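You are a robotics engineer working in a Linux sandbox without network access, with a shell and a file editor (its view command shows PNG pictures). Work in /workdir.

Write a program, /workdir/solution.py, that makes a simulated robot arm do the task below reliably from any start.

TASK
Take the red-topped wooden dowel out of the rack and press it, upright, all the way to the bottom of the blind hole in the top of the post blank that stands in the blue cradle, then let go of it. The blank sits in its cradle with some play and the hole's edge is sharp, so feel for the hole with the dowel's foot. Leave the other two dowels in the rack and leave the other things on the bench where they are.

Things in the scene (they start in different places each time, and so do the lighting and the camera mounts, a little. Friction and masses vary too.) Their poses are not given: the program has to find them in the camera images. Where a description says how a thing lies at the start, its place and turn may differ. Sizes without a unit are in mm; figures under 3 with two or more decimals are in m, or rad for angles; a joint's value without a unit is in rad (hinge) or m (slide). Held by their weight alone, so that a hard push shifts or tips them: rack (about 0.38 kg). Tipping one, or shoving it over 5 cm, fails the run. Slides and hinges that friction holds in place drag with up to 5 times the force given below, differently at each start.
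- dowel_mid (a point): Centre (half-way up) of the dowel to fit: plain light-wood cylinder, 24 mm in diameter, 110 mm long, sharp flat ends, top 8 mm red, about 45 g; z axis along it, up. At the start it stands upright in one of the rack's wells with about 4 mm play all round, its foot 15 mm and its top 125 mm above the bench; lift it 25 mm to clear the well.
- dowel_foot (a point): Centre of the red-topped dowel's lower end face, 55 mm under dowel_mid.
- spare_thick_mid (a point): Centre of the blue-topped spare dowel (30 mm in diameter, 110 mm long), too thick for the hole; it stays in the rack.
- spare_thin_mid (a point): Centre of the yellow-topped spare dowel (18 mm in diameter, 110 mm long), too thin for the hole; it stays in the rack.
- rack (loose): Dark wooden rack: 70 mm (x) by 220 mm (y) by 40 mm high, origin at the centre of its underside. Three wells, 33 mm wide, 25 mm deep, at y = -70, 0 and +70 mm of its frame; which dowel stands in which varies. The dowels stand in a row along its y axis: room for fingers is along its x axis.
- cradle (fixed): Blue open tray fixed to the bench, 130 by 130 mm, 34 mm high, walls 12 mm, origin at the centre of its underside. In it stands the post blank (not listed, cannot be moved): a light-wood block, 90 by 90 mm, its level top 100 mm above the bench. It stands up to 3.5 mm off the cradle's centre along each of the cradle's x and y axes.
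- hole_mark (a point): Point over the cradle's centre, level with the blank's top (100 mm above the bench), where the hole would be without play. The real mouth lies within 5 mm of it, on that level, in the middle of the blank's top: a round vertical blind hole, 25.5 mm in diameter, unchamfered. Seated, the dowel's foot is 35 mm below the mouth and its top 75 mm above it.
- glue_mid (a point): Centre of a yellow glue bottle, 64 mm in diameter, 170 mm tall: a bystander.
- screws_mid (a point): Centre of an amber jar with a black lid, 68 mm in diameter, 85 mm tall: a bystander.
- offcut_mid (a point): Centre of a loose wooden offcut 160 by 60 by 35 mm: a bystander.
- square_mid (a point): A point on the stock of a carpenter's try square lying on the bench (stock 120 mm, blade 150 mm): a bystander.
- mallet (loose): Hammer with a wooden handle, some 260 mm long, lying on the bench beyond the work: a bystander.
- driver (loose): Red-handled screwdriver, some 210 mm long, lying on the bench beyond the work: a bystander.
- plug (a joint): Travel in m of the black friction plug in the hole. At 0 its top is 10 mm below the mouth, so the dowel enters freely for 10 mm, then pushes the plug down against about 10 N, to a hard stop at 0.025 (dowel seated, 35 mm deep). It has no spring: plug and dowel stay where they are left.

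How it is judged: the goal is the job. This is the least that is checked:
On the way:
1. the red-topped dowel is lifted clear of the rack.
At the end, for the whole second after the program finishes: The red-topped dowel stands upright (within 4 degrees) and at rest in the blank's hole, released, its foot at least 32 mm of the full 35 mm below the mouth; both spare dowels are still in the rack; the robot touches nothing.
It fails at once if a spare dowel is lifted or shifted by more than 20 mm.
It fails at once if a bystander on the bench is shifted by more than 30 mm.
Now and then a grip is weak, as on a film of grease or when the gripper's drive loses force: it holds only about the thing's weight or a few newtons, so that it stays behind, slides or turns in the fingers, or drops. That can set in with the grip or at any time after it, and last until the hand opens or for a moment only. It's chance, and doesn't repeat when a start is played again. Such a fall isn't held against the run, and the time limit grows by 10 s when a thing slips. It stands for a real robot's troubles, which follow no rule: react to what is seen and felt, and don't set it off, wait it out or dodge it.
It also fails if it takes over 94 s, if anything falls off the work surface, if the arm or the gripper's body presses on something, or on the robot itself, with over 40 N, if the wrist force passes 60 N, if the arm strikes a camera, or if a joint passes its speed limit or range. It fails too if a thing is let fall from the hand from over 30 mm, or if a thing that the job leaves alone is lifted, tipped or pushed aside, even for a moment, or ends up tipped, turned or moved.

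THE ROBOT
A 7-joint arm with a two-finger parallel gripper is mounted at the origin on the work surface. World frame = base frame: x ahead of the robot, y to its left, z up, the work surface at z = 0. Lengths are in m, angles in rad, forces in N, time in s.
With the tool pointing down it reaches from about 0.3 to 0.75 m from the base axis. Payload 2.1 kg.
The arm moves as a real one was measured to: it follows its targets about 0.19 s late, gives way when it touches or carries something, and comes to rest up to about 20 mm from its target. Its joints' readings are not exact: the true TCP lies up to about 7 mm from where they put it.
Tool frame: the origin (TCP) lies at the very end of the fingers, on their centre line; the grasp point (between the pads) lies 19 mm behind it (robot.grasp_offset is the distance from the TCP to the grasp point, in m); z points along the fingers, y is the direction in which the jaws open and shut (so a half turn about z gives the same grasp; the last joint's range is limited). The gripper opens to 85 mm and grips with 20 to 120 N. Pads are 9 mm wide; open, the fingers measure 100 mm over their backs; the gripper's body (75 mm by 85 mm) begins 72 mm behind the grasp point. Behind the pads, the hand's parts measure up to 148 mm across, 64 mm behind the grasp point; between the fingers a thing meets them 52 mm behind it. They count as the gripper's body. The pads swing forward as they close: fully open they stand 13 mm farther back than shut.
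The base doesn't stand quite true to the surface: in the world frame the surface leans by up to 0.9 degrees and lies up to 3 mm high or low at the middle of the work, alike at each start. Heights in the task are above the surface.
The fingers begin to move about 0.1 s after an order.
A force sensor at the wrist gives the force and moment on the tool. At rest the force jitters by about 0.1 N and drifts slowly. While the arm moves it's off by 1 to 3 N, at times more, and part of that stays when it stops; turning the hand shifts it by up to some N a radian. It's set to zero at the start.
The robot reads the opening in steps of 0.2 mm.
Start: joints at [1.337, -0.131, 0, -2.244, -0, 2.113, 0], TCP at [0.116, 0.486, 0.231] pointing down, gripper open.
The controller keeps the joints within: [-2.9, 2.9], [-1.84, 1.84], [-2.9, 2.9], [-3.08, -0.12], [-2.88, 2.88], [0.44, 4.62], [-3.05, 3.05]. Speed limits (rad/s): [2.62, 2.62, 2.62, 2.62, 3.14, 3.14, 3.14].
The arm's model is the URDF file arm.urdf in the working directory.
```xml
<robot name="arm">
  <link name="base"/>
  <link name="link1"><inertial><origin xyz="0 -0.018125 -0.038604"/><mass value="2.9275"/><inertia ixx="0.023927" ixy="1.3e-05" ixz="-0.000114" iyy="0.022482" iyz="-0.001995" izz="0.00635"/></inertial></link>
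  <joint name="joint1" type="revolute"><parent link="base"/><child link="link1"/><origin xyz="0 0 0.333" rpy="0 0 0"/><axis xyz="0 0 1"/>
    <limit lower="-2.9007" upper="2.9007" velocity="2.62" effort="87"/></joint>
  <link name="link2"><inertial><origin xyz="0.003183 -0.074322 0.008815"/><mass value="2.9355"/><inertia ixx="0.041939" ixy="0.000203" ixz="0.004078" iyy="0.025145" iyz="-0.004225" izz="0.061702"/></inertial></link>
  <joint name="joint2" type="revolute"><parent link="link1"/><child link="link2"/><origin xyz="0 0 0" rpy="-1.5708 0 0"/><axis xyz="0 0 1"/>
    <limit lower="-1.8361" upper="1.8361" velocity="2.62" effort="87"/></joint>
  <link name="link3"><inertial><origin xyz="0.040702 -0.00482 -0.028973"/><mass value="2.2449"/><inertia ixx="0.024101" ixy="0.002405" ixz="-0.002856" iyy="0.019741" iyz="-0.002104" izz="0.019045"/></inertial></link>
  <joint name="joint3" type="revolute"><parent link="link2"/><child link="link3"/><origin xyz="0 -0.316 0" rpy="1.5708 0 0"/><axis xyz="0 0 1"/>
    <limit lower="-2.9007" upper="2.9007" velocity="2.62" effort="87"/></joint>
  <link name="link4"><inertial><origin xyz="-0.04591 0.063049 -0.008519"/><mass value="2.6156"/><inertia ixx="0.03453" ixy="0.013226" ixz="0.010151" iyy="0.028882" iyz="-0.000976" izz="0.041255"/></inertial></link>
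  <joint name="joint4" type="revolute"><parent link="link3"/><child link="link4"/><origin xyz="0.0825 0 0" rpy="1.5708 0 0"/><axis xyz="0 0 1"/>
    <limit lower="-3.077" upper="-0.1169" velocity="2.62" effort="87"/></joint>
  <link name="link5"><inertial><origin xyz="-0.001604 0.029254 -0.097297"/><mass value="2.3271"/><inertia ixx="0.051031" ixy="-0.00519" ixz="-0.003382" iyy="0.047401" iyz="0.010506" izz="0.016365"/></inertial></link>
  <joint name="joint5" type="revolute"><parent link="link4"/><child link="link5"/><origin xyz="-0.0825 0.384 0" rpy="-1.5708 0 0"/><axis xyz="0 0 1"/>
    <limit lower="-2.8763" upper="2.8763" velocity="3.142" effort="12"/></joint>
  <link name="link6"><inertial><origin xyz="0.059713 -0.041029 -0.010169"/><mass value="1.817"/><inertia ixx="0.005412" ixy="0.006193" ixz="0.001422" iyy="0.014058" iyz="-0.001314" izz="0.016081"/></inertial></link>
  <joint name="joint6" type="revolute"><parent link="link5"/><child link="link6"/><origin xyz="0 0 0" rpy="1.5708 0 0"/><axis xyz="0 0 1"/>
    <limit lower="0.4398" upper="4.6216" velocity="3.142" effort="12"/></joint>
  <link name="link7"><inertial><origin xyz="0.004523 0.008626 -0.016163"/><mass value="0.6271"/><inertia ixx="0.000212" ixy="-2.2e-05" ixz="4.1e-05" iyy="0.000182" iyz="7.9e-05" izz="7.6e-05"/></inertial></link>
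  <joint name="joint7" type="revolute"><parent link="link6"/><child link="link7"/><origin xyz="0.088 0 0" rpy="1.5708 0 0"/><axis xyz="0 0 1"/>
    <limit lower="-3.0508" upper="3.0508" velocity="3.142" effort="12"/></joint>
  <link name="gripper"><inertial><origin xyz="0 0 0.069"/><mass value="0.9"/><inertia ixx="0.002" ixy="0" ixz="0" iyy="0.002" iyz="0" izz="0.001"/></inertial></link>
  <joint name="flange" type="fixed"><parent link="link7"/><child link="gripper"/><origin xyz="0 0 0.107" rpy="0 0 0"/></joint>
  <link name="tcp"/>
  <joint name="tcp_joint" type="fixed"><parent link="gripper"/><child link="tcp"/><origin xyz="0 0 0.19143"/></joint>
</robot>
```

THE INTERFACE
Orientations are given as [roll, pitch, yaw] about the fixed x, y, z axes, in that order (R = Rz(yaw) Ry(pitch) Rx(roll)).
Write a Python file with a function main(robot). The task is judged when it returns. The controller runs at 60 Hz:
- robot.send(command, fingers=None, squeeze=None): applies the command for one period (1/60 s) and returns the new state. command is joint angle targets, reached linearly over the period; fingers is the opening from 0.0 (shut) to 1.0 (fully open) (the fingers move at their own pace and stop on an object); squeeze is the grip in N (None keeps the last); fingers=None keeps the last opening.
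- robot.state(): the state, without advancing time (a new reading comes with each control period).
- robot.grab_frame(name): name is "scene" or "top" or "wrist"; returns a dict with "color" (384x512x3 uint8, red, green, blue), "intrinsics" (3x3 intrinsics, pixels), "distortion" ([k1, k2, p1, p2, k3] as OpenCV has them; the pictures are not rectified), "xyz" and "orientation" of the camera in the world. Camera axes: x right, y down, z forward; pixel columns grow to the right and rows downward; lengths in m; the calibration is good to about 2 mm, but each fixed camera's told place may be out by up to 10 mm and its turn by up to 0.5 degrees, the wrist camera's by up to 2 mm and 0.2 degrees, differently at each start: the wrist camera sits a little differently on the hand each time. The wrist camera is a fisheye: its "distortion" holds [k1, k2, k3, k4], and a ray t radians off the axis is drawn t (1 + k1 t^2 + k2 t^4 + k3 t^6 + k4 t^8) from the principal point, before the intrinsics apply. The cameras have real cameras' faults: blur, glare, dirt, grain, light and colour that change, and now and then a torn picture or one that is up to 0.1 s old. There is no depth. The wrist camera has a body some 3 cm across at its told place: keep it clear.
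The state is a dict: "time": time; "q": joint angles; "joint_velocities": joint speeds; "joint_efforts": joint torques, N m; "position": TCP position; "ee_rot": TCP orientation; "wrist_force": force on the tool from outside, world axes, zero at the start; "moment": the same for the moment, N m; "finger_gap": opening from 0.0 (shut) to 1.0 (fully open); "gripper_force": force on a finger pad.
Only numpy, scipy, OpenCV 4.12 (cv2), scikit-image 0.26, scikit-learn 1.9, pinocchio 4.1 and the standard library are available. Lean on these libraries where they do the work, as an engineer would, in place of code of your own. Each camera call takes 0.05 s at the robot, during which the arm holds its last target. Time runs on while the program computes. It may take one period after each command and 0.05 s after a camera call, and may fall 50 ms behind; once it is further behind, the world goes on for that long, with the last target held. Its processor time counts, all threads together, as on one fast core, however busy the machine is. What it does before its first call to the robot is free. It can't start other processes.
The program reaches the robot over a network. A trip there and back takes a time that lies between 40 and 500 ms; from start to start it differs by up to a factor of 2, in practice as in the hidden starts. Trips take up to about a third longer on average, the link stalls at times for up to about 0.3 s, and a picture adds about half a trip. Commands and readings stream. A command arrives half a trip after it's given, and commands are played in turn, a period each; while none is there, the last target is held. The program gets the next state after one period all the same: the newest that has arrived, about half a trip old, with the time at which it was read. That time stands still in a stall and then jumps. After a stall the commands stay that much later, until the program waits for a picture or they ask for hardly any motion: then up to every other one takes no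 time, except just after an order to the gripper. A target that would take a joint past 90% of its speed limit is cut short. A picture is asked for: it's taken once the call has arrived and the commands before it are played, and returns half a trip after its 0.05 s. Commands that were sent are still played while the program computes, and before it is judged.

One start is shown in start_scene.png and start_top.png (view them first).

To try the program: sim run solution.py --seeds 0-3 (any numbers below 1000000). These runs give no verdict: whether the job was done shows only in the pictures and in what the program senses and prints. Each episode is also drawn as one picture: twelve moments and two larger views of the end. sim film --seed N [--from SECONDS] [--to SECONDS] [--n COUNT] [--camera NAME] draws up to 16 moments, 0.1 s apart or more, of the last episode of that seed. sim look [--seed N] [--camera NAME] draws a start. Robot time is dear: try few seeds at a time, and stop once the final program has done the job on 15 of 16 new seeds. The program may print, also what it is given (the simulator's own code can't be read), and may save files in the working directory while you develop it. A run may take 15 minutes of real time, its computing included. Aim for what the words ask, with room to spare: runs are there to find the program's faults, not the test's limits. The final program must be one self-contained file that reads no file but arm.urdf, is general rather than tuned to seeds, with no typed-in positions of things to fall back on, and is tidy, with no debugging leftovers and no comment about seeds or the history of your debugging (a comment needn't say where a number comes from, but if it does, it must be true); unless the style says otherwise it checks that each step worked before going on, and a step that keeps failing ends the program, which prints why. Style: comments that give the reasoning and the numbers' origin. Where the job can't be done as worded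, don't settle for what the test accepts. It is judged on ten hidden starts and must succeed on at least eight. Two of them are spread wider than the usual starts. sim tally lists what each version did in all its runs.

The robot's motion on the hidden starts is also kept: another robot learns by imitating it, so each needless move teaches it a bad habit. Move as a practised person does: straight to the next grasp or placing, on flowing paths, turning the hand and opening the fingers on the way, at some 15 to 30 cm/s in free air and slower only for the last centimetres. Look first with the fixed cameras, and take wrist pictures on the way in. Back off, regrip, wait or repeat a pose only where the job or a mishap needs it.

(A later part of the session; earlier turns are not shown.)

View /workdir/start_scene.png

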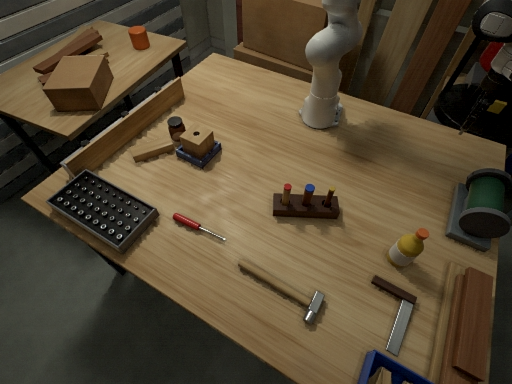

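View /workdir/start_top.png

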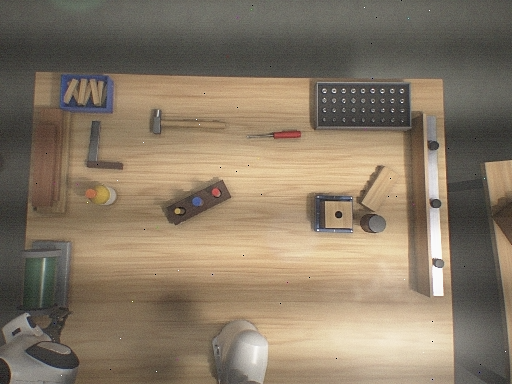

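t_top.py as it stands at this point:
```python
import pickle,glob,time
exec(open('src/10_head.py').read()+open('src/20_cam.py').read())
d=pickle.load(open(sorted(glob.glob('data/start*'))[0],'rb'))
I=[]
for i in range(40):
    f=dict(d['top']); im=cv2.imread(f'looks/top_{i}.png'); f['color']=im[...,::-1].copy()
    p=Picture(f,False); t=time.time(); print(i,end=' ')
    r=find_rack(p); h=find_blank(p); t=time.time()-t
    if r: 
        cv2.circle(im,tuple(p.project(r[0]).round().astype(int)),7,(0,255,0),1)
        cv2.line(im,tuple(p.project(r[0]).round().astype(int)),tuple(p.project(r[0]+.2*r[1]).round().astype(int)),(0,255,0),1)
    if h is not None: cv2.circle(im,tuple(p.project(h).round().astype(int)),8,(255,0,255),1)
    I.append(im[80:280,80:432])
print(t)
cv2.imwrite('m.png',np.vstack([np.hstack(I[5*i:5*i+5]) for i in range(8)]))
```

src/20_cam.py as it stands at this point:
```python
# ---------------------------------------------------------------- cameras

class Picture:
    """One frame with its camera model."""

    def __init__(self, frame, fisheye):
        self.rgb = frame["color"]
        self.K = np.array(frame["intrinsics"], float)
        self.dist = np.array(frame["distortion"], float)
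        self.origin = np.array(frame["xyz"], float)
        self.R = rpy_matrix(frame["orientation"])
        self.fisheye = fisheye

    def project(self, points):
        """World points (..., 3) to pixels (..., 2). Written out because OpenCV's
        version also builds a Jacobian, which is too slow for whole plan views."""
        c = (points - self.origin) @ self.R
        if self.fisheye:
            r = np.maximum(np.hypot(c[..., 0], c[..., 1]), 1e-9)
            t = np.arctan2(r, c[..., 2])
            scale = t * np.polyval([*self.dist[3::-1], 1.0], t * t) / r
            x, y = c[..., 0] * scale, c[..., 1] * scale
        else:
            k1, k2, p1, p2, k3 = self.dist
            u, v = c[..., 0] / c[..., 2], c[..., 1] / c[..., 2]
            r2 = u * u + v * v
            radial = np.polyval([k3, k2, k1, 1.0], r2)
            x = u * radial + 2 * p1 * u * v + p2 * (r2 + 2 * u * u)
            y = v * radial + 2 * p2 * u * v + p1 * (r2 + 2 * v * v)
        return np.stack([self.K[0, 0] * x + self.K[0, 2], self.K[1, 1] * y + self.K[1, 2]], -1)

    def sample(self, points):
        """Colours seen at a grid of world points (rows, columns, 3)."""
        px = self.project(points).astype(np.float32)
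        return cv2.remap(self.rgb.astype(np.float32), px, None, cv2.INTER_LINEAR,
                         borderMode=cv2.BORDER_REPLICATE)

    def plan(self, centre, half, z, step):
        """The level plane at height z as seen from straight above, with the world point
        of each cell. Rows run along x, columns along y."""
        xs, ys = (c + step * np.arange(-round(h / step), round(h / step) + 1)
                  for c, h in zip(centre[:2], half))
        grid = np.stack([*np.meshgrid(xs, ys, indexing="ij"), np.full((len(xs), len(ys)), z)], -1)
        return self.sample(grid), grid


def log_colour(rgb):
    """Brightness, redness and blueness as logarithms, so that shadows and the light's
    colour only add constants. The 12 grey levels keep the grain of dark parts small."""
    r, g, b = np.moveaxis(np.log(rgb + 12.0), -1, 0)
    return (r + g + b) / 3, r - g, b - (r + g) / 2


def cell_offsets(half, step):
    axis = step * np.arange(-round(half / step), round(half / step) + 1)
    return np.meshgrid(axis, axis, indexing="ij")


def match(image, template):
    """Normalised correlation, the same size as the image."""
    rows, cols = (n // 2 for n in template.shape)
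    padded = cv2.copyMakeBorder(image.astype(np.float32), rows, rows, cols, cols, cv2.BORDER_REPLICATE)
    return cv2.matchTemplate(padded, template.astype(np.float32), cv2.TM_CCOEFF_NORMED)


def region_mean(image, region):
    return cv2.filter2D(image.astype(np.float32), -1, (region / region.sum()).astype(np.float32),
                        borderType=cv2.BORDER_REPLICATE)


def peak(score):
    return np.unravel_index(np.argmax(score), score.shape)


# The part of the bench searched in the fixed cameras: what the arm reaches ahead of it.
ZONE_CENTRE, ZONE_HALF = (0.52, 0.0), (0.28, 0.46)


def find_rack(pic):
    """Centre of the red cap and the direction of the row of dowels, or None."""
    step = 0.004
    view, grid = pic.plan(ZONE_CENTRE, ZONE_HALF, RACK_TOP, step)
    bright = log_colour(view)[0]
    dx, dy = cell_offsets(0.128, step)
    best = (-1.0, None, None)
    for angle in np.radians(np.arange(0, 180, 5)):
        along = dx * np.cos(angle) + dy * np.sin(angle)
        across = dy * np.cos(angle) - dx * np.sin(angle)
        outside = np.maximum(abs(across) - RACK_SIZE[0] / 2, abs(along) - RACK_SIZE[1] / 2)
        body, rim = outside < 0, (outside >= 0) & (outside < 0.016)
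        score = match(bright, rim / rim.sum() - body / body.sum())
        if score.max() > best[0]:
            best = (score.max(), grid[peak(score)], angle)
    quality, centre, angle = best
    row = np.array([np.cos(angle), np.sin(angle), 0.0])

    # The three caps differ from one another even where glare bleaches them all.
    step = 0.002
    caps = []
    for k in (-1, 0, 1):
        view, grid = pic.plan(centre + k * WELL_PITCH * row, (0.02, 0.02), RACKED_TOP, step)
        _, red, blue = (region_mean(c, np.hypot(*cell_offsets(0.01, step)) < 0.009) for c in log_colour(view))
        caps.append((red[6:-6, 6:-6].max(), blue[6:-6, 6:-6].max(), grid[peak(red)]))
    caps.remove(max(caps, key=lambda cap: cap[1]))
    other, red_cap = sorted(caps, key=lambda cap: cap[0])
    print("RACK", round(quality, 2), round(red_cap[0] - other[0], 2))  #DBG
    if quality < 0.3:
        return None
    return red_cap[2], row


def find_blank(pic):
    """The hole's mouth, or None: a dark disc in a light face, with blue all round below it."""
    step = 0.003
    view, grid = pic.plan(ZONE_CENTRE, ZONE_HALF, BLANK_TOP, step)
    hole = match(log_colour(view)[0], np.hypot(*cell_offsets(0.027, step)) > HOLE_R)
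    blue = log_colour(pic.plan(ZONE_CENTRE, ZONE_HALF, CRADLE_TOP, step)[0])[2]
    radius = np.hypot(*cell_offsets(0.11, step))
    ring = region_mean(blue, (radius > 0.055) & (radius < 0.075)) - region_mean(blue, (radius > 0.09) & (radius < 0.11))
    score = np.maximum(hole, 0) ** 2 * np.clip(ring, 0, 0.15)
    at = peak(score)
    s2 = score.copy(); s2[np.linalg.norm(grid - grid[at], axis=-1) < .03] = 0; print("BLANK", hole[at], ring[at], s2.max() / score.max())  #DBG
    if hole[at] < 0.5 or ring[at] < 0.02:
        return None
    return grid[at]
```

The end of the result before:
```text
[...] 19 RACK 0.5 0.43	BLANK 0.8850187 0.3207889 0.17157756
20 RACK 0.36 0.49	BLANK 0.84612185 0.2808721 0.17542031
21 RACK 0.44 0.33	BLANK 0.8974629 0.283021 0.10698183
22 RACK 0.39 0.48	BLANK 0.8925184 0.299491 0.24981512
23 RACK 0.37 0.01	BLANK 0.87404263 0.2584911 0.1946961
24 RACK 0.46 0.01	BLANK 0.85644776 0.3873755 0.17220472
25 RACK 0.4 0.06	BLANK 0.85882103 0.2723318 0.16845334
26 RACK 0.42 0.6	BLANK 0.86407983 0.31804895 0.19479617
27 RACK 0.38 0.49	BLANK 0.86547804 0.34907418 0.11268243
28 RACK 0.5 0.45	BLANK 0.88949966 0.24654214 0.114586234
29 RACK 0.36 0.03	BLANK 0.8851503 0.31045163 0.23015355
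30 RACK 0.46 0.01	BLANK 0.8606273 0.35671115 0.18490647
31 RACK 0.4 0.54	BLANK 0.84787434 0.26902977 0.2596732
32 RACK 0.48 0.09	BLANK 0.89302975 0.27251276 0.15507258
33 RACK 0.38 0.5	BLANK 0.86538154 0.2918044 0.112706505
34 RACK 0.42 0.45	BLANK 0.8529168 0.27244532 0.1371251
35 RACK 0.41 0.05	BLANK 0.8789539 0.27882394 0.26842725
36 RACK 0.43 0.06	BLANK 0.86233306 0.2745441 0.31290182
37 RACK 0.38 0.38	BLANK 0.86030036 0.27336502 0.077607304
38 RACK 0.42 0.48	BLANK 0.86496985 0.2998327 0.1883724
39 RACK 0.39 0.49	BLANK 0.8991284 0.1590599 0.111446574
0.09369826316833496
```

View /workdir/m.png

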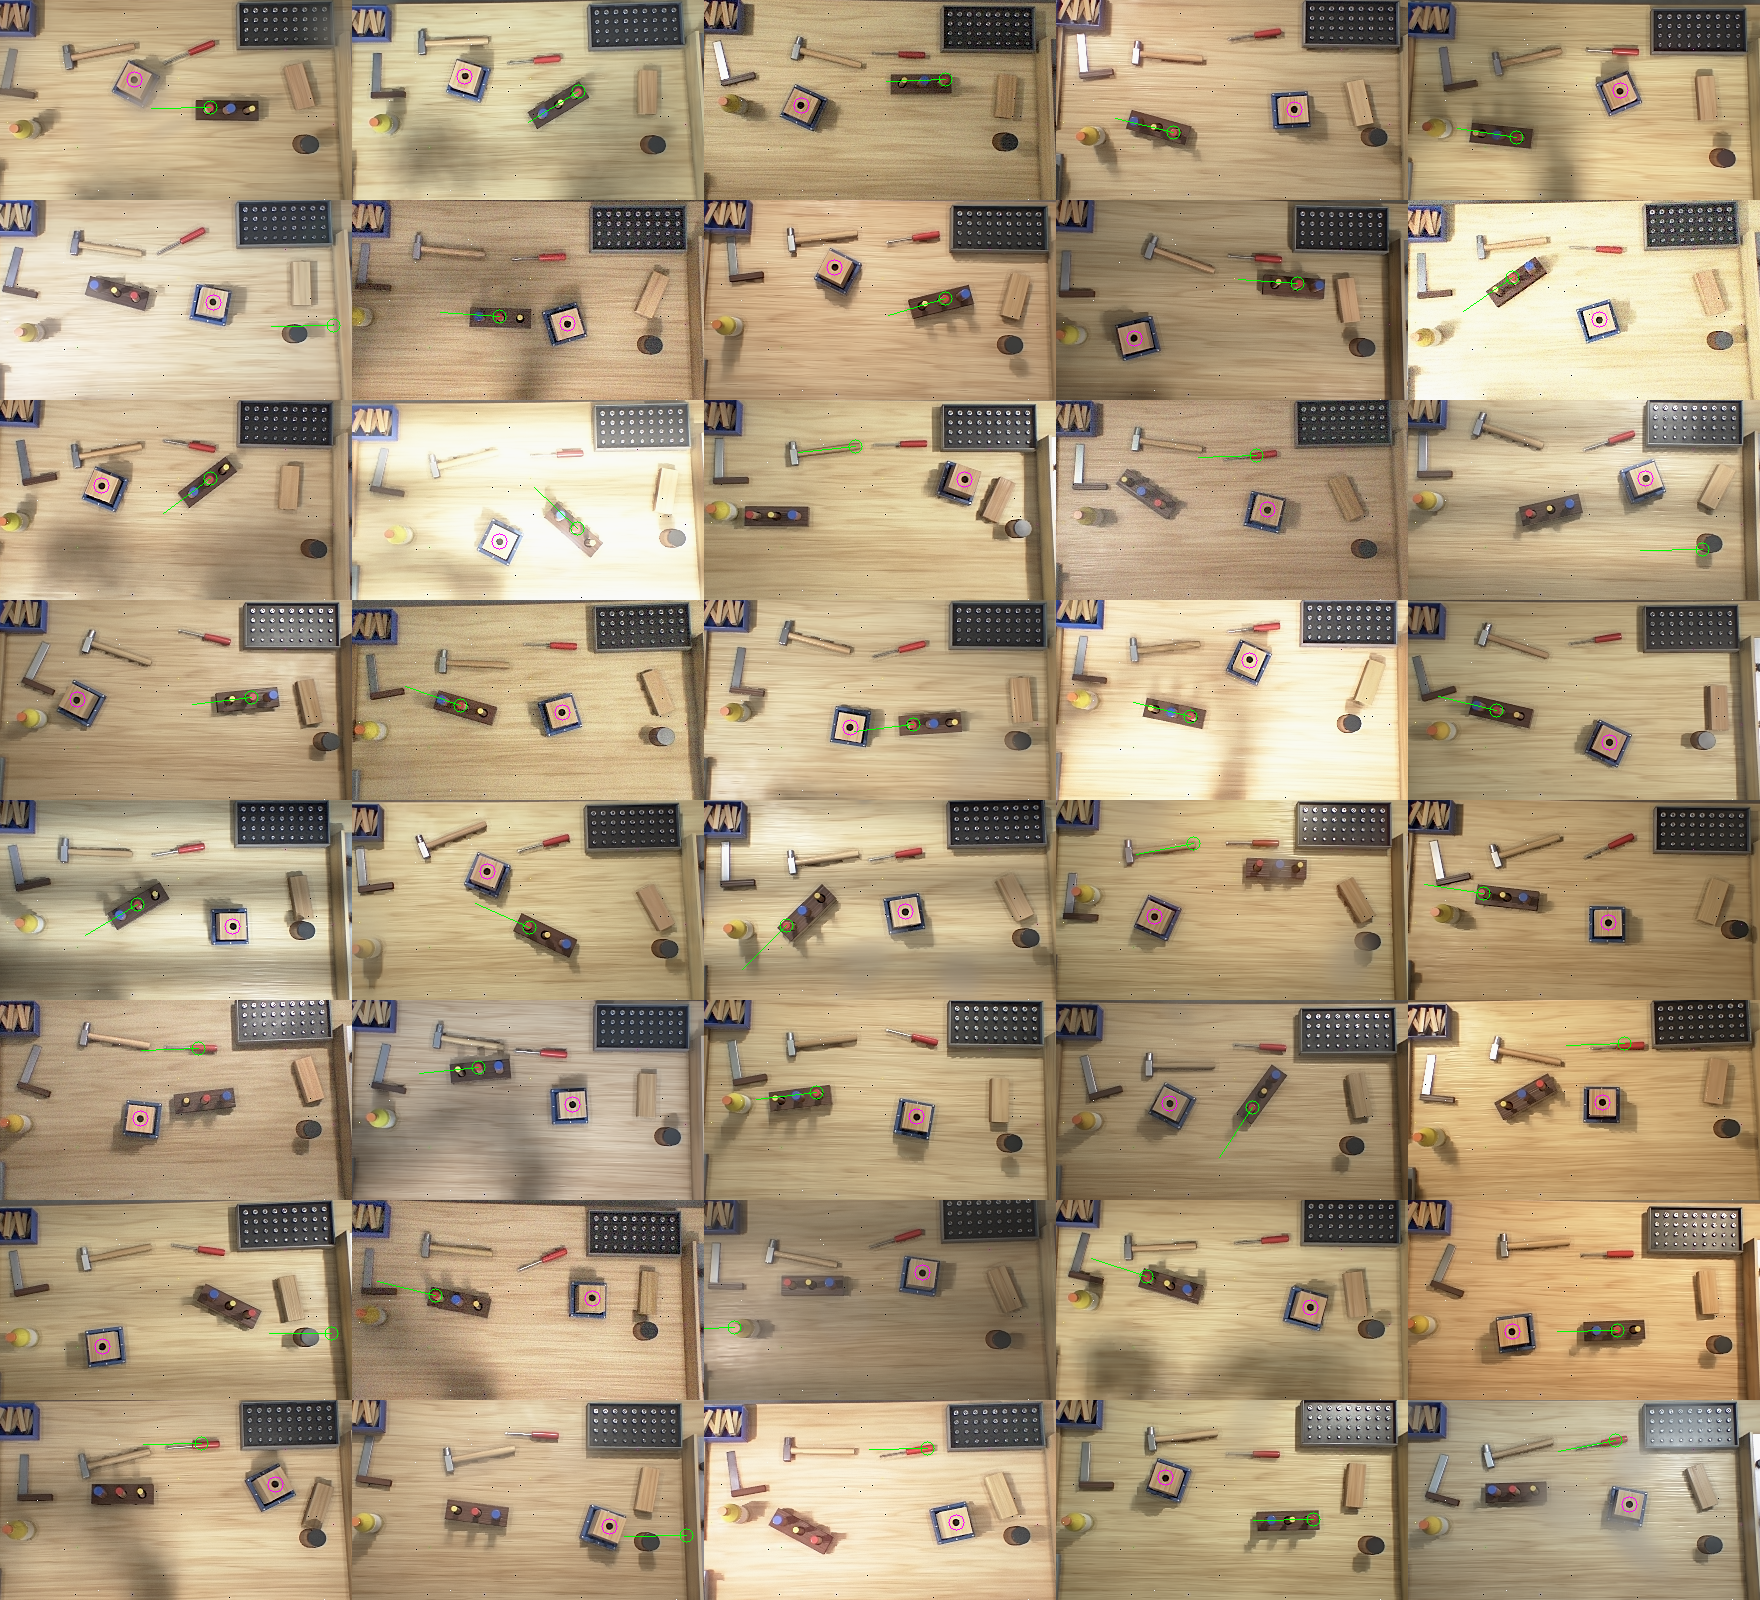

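```bash
cd /workdir; python3 - <<'E'
s=open('src/20_cam.py').read()
a=s.index('def find_rack'); b=s.index('def find_blank')
s=s[:a]+'''def find_rack(pic):
    """Centre of the red cap and the direction of the row of dowels, or None."""
    step = 0.005
    view, grid = pic.plan(ZONE_CENTRE, ZONE_HALF, RACK_TOP, step)
    bright = log_colour(view)[0]
    dx, dy = cell_offsets(0.135, step)
    best = (-1.0, None, None)
    for angle in np.radians(np.arange(0, 180, 6)):
        along = dx * np.cos(angle) + dy * np.sin(angle)
        across = dy * np.cos(angle) - dx * np.sin(angle)
        outside = np.maximum(abs(across) - RACK_SIZE[0] / 2, abs(along) - RACK_SIZE[1] / 2)
        body = (outside < 0) & ((abs(across) > 0.016) | (outside > -0.016))  # without the dowels
        score = contrast(bright, (outside >= 0) & (outside < 0.016), body)
        if score.max() > best[0]:
            best = (score.max(), grid[peak(score)], angle)
    quality, centre, angle = best
    row = np.array([np.cos(angle), np.sin(angle), 0.0])

    # The three caps are ranked against one another, which holds even where glare bleaches them.
    step = 0.002
    spot = np.hypot(*cell_offsets(0.01, step)) < 0.008
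    caps = []
    for k in (-1, 0, 1):
        view, grid = pic.plan(centre + k * WELL_PITCH * row, (0.022, 0.022), RACKED_TOP, step)
        _, red, blue = (region_mean(c, spot)[4:-4, 4:-4] for c in log_colour(view))
        caps.append((red.max(), blue.max(), grid[4:-4, 4:-4][peak(red)]))
    other, red_cap = sorted(sorted(caps, key=lambda cap: cap[1])[:2], key=lambda cap: cap[0])
    print("RACK", round(quality, 2), round(red_cap[0] - other[0], 2))  #DBG
    if quality < 0.5 or red_cap[0] - other[0] < 0.05:
        return None
    return red_cap[2], row


'''+s[b:]
a=s.index('def match('); b=s.index('def region_mean')
s=s[:a]+s[b:]
s=s.replace('''def peak(''','''def contrast(image, high, low):
    """For each placing of two regions, how cleanly the first is brighter than the second:
    their correlation with the image, from -1 to 1, whatever the exposure."""
    a, b = region_mean(image, high), region_mean(image, low)
    both = high / high.sum() + low / low.sum()
    variance = region_mean(image * image, both) - ((a + b) / 2) ** 2
    return (a - b) / 2 / np.sqrt(np.maximum(variance, 0) + 0.03 ** 2)  # the floor mutes plain grain


def peak(''')
s=s.replace('''    hole = match(log_colour(view)[0], np.hypot(*cell_offsets(0.027, step)) > HOLE_R)
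''','''    radius = np.hypot(*cell_offsets(0.033, step))
    hole = contrast(log_colour(view)[0], (radius > HOLE_R) & (radius < 0.033), radius < HOLE_R)
''')
open('src/20_cam.py','w').write(s)
E
python3 t_top.py | paste - -
```

View /workdir/m.png

```text
0 RACK 0.79 0.52	BLANK 0.8885929 0.1091938 0.31237736
1 RACK 0.88 0.51	BLANK 0.7882661 0.29381895 0.2704107
2 RACK 0.79 0.43	BLANK 0.7985884 0.28737208 0.20817569
3 RACK 0.68 0.32	BLANK 0.79926807 0.33187515 0.36433995
4 RACK 0.81 0.39	BLANK 0.77200145 0.27505282 0.30337307
5 RACK 0.69 0.44	BLANK 0.78583795 0.32482782 0.23608951
6 RACK 0.77 0.59	BLANK 0.7840964 0.3167758 0.15181933
7 RACK 0.74 0.41	BLANK 0.8005398 0.21247679 0.214935
8 RACK 0.64 0.43	BLANK 0.7882646 0.26831594 0.40869078
9 RACK 0.68 0.35	BLANK 0.7834309 0.3003345 0.1321789
10 RACK 0.88 0.39	BLANK 0.7918146 0.3160876 0.27145702
11 RACK 0.68 0.08	BLANK 0.80543065 0.15716022 0.1100659
12 RACK 0.73 0.34	BLANK 0.8162496 0.21558166 0.33291683
13 RACK 0.63 0.27	BLANK 0.8414177 0.2800535 0.19531403
14 RACK 0.66 0.56	BLANK 0.8690607 0.20747256 0.1526402
15 RACK 0.58 0.21	BLANK 0.8029747 0.26418138 0.25881293
16 RACK 0.88 0.42	BLANK 0.8051808 0.35285 0.29537776
17 RACK 0.76 0.46	BLANK 0.8275657 0.3004716 0.23443848
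18 RACK 0.87 0.36	BLANK 0.78706986 0.22385383 0.21403512
19 RACK 0.82 0.4	BLANK 0.83062196 0.3207889 0.36294973
20 RACK 0.71 0.47	BLANK 0.78103673 0.2808721 0.27082345
21 RACK 0.74 0.31	BLANK 0.8495719 0.283021 0.18372314
22 RACK 0.58 0.42	BLANK 0.8418938 0.299491 0.37996864
23 RACK 0.58 0.09	BLANK 0.81722945 0.2584911 0.3235419
24 RACK 0.69 0.09	BLANK 0.79516095 0.38690054 0.34371385
25 RACK 0.55 0.0	BLANK 0.8010773 0.2723318 0.3080666
26 RACK 0.77 0.62	BLANK 0.80334866 0.31804895 0.35502982
27 RACK 0.67 0.42	BLANK 0.80548626 0.34907418 0.19120754
28 RACK 0.83 0.47	BLANK 0.8405292 0.24654214 0.27315876
29 RACK 0.57 0.33	BLANK 0.8320296 0.31045163 0.3606933
30 RACK 0.54 0.07	BLANK 0.79902214 0.35671115 0.38296813
31 RACK 0.78 0.56	BLANK 0.7840056 0.26902977 0.3872021
32 RACK 0.68 0.09	BLANK 0.844646 0.27251276 0.28506404
33 RACK 0.79 0.49	BLANK 0.80867666 0.2918044 0.2513644
34 RACK 0.67 0.35	BLANK 0.7893471 0.27244532 0.24448307
35 RACK 0.72 0.46	BLANK 0.8231293 0.27882394 0.45018464
36 RACK 0.63 0.39	BLANK 0.8037669 0.2745441 0.471827
37 RACK 0.6 0.13	BLANK 0.79600245 0.27336502 0.16601878
38 RACK 0.67 0.41	BLANK 0.8053114 0.2998327 0.32758215
39 RACK 0.52 0.44	BLANK 0.85374904 0.1590599 0.21280302
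0.8486428260803223
```

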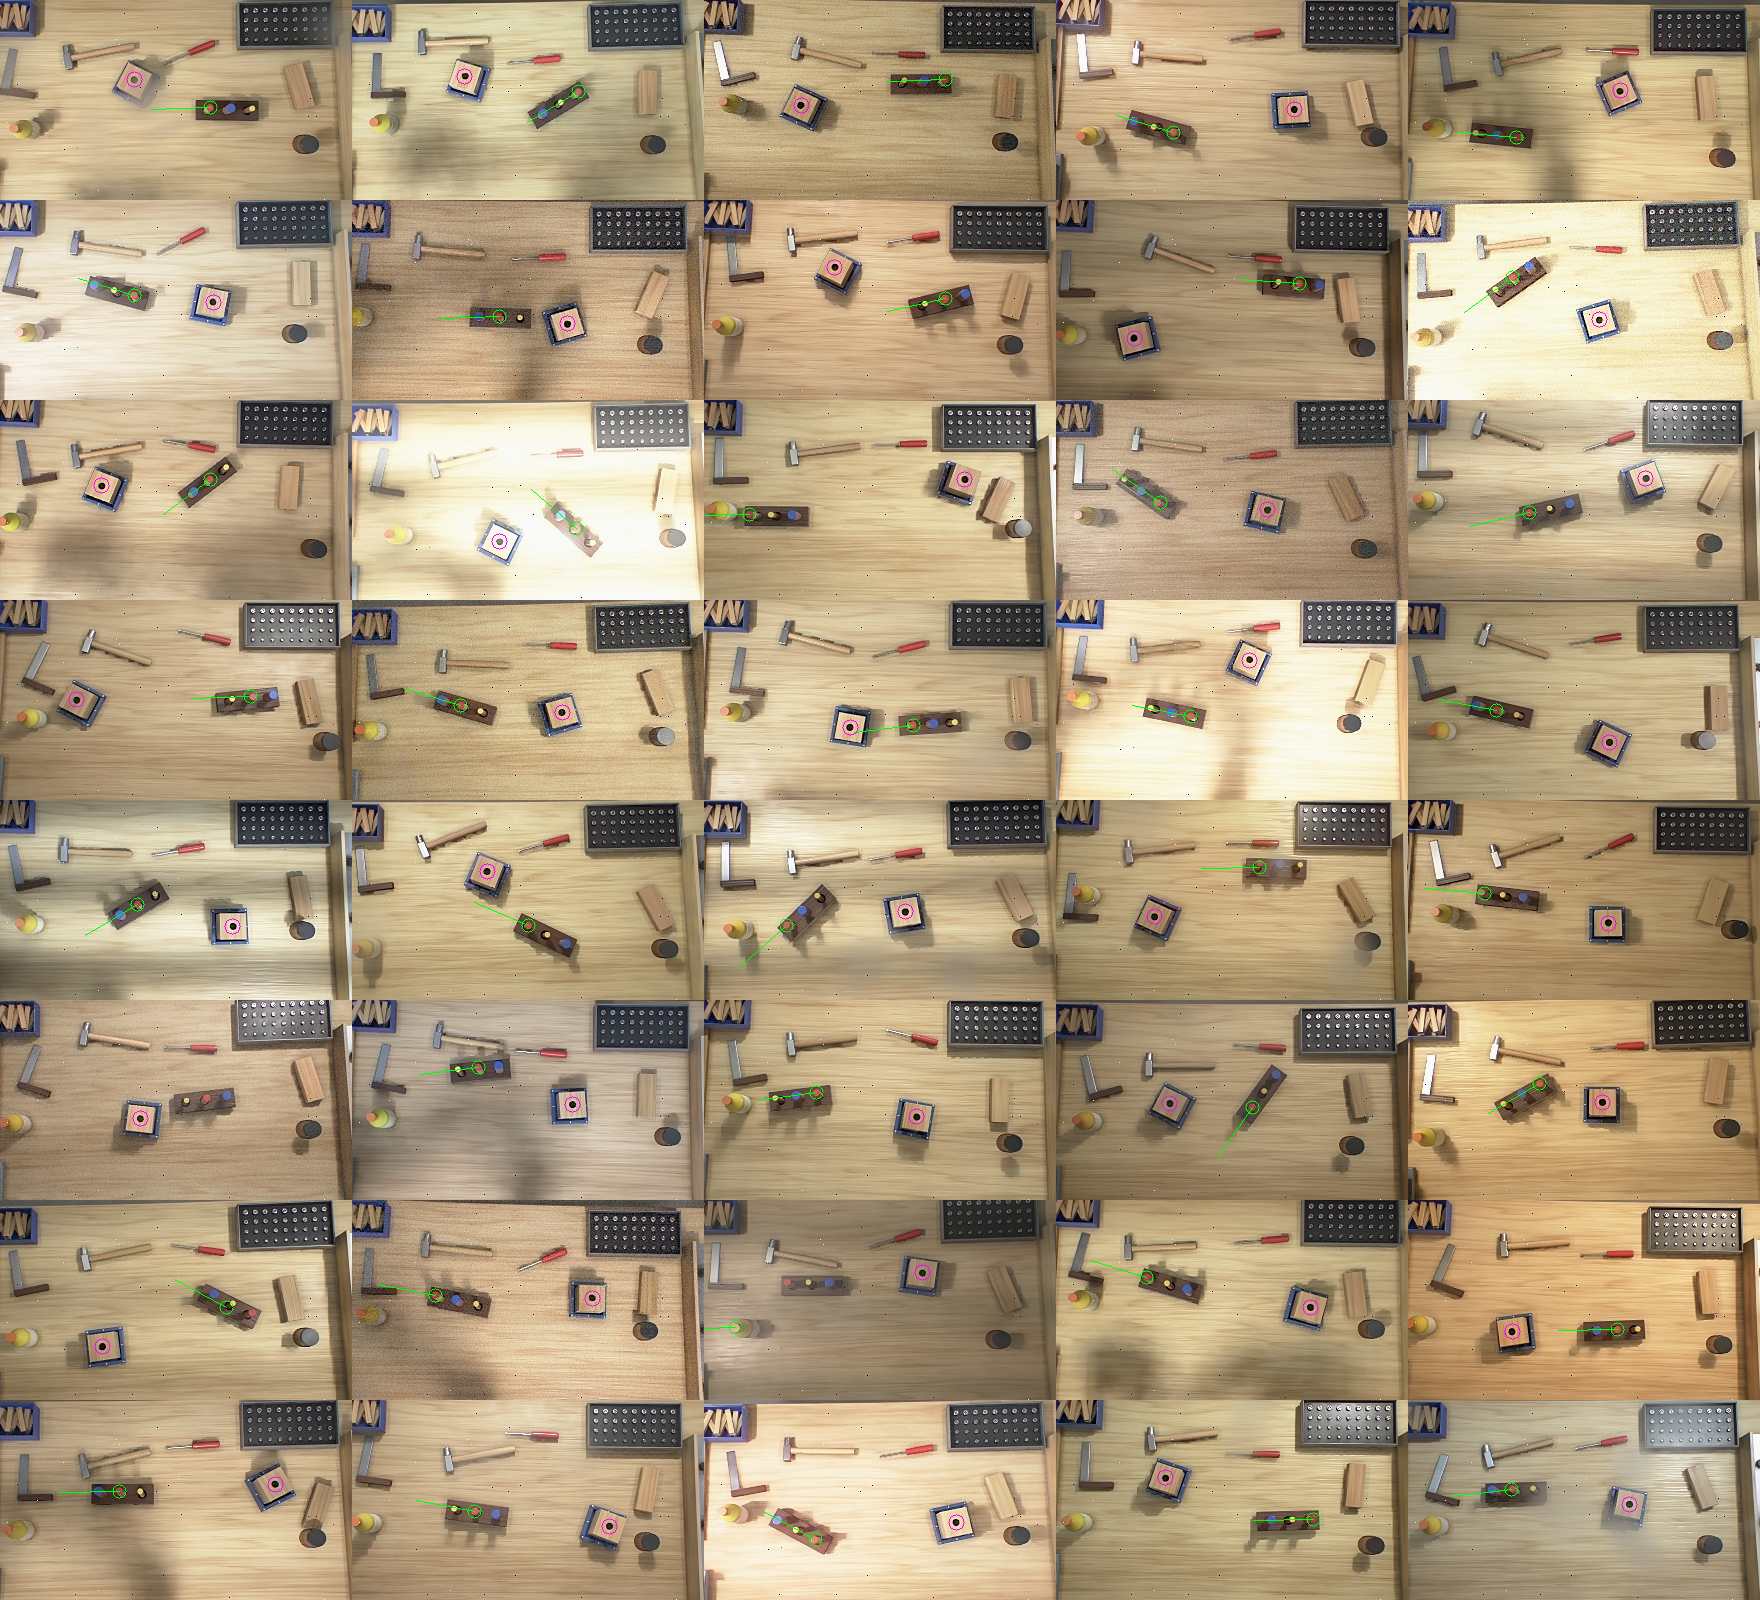

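```bash
cd /workdir; python3 - <<'E'
s=open('src/20_cam.py').read()
a=s.index('def find_rack'); b=s.index('def find_blank')
s=s[:a]+'''def spots(channel, grid, step, count):
    """The strongest cap-sized spots of a colour channel, as (strength, place)."""
    response = cv2.GaussianBlur(channel, (0, 0), 0.006 / step) - cv2.GaussianBlur(channel, (0, 0), 0.016 / step)
    size = 2 * round(0.015 / step) + 1
    tops = response == cv2.dilate(response, np.ones((size, size), np.uint8))
    order = np.argsort(-response[tops])[:count]
    return list(zip(response[tops][order], grid[tops][order]))


def find_rack(pic):
    """Centre of the red cap and the direction of the row of dowels, or None.
    Every pair of a red and a blue spot one or two wells apart proposes a rack; the
    screwdriver, the glue's cap and the cradle are ruled out by the rack's dark outline."""
    step = 0.003
    view, grid = pic.plan(ZONE_CENTRE, ZONE_HALF, RACKED_TOP, step)
    r, g, b = np.moveaxis(view, -1, 0)
    along, across = cell_offsets(0.13, 0.005)
    outside = np.maximum(abs(across) - RACK_SIZE[0] / 2, abs(along) - RACK_SIZE[1] / 2)
    body = (outside < -0.004) & (abs(across) > 0.016)  # the strips beside the dowels
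    rim = (outside > 0.004) & (outside < 0.02)
    blues = spots(b - (r + g) / 2, grid, step, 25)
    found, best = None, 0.0
    for red_strength, red in spots(r - g, grid, step, 10):
        for blue_strength, blue in blues:
            wells = np.linalg.norm(blue - red) / WELL_PITCH
            if min(abs(wells - 1), abs(wells - 2)) > 0.2:  # 14 mm: play in two wells, and grain
                continue
            row = unit(blue - red)
            for centre in (red, blue) if wells < 1.5 else ((red + blue) / 2,):
                top = [*centre[:2], RACK_TOP] + along[..., None] * row + across[..., None] * np.cross(UP, row)
                bright = log_colour(pic.sample(top))[0]
                dark, light = bright[body], bright[rim]
                outline = (light.mean() - dark.mean()) / (light.std() + dark.std() + 0.05)
                score = outline * np.sqrt(max(red_strength, 0) * max(blue_strength, 0))
                if score > 3: print("   cand", round(outline, 2), round(score, 1), end="")  #DBG
                if outline > 0.6 and score > best:
                    found, best = (red, row), score
    print()  #DBG
    return found


'''+s[b:]
open('src/20_cam.py','w').write(s)
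E
python3 t_top.py | paste - - | cut -c1-200
```

View /workdir/m.png

```text
0    cand 0.59 30.6   cand 1.98 102.4   cand 0.39 8.9   cand 0.79 17.3   cand 0.33 6.0   cand 0.18 3.2   cand 0.34 3.2   cand 0.38 3.5   cand 0.28 3.1	BLANK 0.8885929 0.1091938 0.31237736
1    cand 2.55 142.5   cand 0.32 6.9   cand 0.32 6.8   cand 0.48 10.5   cand 0.5 10.9   cand 0.23 3.9	BLANK 0.7882661 0.29381895 0.2704107
2    cand 0.73 30.5   cand 1.76 73.5   cand 0.67 11.3   cand 0.2 3.0   cand 0.17 3.1   cand 0.21 3.4   cand 0.42 3.6	BLANK 0.7985884 0.28737208 0.20817569
3    cand 1.27 65.0   cand 0.27 5.0   cand 0.24 4.4   cand 0.46 8.8   cand 0.46 8.2   cand 0.22 4.0   cand 0.21 3.8   cand 0.33 5.8   cand 0.29 5.1   cand 0.28 4.9   cand 0.19 3.2	BLANK 0.79926807 0.3
4    cand 0.12 3.2   cand 0.15 5.3   cand 0.17 5.0   cand 0.72 26.7   cand 2.1 78.5   cand 0.46 9.7   cand 0.71 13.7   cand 0.25 3.9   cand 0.31 5.1   cand 0.26 3.8	BLANK 0.77200145 0.27505282 0.30337
5    cand 1.21 63.4   cand 0.33 6.4   cand 0.23 4.5   cand 0.36 5.8   cand 0.21 3.5	BLANK 0.78583795 0.32482782 0.23608951
6    cand 1.59 79.7   cand 0.51 25.7   cand 0.44 9.8   cand 0.17 3.7   cand 0.3 5.2   cand 0.28 4.9   cand 0.21 3.5   cand 0.31 5.1	BLANK 0.7840964 0.3167758 0.15181933
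7    cand 1.38 78.7   cand 0.5 28.5   cand 0.39 8.5   cand 0.23 5.1   cand 0.25 3.6   cand 0.24 3.9   cand 0.36 5.5   cand 0.3 3.4	BLANK 0.8005398 0.21247679 0.214935
8    cand 0.76 37.1   cand 0.47 23.1   cand 0.23 3.6   cand 0.22 3.9   cand 0.25 4.5	BLANK 0.7882646 0.26831594 0.40869078
9    cand 1.05 63.8   cand 0.46 28.1   cand 0.34 3.8   cand 0.45 5.0   cand 0.72 8.0   cand 0.3 3.2	BLANK 0.7834309 0.3003345 0.1321789
10    cand 1.19 65.7   cand 0.53 29.3   cand 0.41 9.9   cand 0.26 6.1   cand 0.41 9.6   cand 0.17 3.9   cand 0.16 3.5   cand 0.17 3.8   cand 0.16 3.4   cand 0.29 6.3   cand 0.26 5.6   cand 0.21 3.8   
11    cand 0.95 24.2   cand 0.58 14.7	BLANK 0.80543065 0.15716022 0.1100659
12    cand 2.0 95.1   cand 0.4 8.1   cand 0.37 7.4   cand 0.39 7.7   cand 0.32 6.4   cand 0.32 3.4   cand 0.33 3.5   cand 0.53 5.4   cand 0.29 4.5   cand 0.19 3.0   cand 0.35 5.4	BLANK 0.8162496 0.215
13    cand 0.49 19.8   cand 0.79 31.8   cand 0.27 5.3   cand 0.55 9.9   cand 0.19 3.4   cand 0.29 4.2   cand 0.22 3.2	BLANK 0.8414177 0.2800535 0.19531403
14    cand 0.99 50.1   cand 0.35 6.6   cand 0.31 5.8   cand 0.19 3.8   cand 0.27 4.5   cand 0.29 4.6   cand 0.31 3.7	BLANK 0.8690607 0.20747256 0.1526402
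15    cand 0.75 35.8   cand 0.36 17.2   cand 0.22 3.8   cand 0.21 3.5   cand 0.19 3.3   cand 0.59 4.8   cand 0.31 4.5   cand 0.21 3.0   cand 0.27 3.2   cand 0.29 3.7	BLANK 0.8029747 0.26418138 0.25881
16    cand 2.48 136.1   cand 0.89 48.6   cand 0.14 4.0   cand 0.51 12.0   cand 0.28 6.7   cand 0.15 3.1   cand 0.15 3.0   cand 0.3 5.2   cand 0.19 3.3   cand 0.27 5.4   cand 0.24 4.9   cand 0.2 4.4   
17    cand 0.48 26.9   cand 1.78 100.1   cand 0.35 7.1   cand 0.26 4.9   cand 0.21 3.8   cand 0.3 4.7   cand 0.2 3.1   cand 0.32 4.4	BLANK 0.8275657 0.3004716 0.23443848
18    cand 0.62 38.7   cand 1.96 122.0   cand 0.76 19.0   cand 0.38 8.1   cand 0.09 3.4   cand 0.39 4.5	BLANK 0.78706986 0.22385383 0.21403512
19    cand 2.52 102.0   cand 0.85 34.5   cand 0.22 5.3   cand 0.23 3.9   cand 0.25 4.0   cand 0.25 4.0   cand 0.68 5.5   cand 0.6 4.7	BLANK 0.83062196 0.3207889 0.36294973
20    cand 0.7 39.9   cand 0.26 14.6   cand 0.34 6.5   cand 0.29 6.2   cand 0.27 6.1   cand 0.27 6.2   cand 0.24 5.1   cand 0.32 4.0	BLANK 0.78103673 0.2808721 0.27082345
21    cand 1.48 70.1   cand 0.25 4.8   cand 0.31 5.9   cand 0.29 5.0   cand 0.51 8.9   cand 0.25 4.4   cand 0.43 3.3	BLANK 0.8495719 0.283021 0.18372314
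22    cand 0.34 19.7   cand 0.82 48.0   cand 0.24 3.8   cand 0.26 4.0	BLANK 0.8418938 0.299491 0.37996864
23    cand 0.28 8.1   cand 0.57 16.2   cand 0.24 4.4   cand 0.53 8.4   cand 0.2 3.1   cand 0.25 3.2	BLANK 0.81722945 0.2584911 0.3235419
24    cand 1.6 55.4   cand 0.3 7.4   cand 0.2 4.1   cand 0.45 8.0   cand 0.24 3.8   cand 0.25 3.5	BLANK 0.79516095 0.38690054 0.34371385
25    cand 0.78 37.0   cand 0.33 15.8   cand 0.3 5.2   cand 0.21 3.7	BLANK 0.8010773 0.2723318 0.3080666
26    cand 1.25 72.3   cand 0.38 22.0   cand 0.24 6.0   cand 0.17 3.5   cand 0.21 3.9   cand 0.11 4.0   cand 0.12 3.2	BLANK 0.80334866 0.31804895 0.35502982
27    cand 0.42 22.4   cand 1.0 53.8   cand 0.58 12.8   cand 0.23 4.5   cand 0.18 3.5   cand 0.17 3.3   cand 0.27 4.3   cand 0.26 4.2   cand 0.34 3.2   cand 0.3 4.2   cand 0.3 4.8   cand 0.22 3.2   ca
28    cand 2.28 88.1   cand 0.27 4.8   cand 0.31 5.6   cand 1.56 24.3   cand 0.53 8.2	BLANK 0.8405292 0.24654214 0.27315876
29    cand 0.32 16.3   cand 0.74 37.7   cand 0.44 10.0   cand 0.38 8.3   cand 0.2 3.2   cand 0.33 5.0   cand 0.28 4.2   cand 0.19 3.3	BLANK 0.8320296 0.31045163 0.3606933
30    cand 0.71 35.1   cand 0.23 3.7   cand 0.23 3.5	BLANK 0.79902214 0.35671115 0.38296813
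31    cand 0.64 35.5   cand 1.51 84.4   cand 0.17 4.7   cand 0.43 10.0   cand 0.86 18.4   cand 0.15 4.5   cand 0.4 9.8   cand 0.27 4.2   cand 0.23 3.5	BLANK 0.7840056 0.26902977 0.3872021
32    cand 0.77 28.2   cand 0.2 4.8	BLANK 0.844646 0.27251276 0.28506404
33    cand 1.34 66.8   cand 0.26 7.2   cand 0.36 7.0   cand 0.19 3.8   cand 0.41 7.9   cand 0.18 3.1   cand 0.27 3.6   cand 0.49 4.1   cand 0.51 4.0	BLANK 0.80867666 0.2918044 0.2513644
34    cand 1.23 63.5   cand 0.49 25.4   cand 0.47 13.1   cand 0.28 7.7   cand 0.36 9.0   cand 0.3 7.5   cand 0.2 3.9	BLANK 0.7893471 0.27244532 0.24448307
35    cand 1.32 60.4   cand 0.61 28.0   cand 0.22 5.6   cand 0.31 5.6   cand 0.18 3.3   cand 0.24 5.0   cand 0.39 6.0	BLANK 0.8231293 0.27882394 0.45018464
36    cand 0.89 45.6   cand 0.35 18.1   cand 0.3 5.8   cand 0.29 5.8   cand 0.2 3.8   cand 0.27 4.0   cand 0.21 3.9   cand 0.29 5.3	BLANK 0.8037669 0.2745441 0.471827
37    cand 0.92 43.9   cand 0.2 3.2   cand 0.19 3.1	BLANK 0.79600245 0.27336502 0.16601878
38    cand 1.15 54.4   cand 0.21 4.8   cand 0.26 3.9   cand 0.36 3.1	BLANK 0.8053114 0.2998327 0.32758215
39    cand 0.74 33.9   cand 0.57 26.0   cand 0.44 3.2   cand 0.48 3.4   cand 0.33 3.6   cand 0.34 3.7	BLANK 0.85374904 0.1590599 0.21280302
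0.13796305656433105
```

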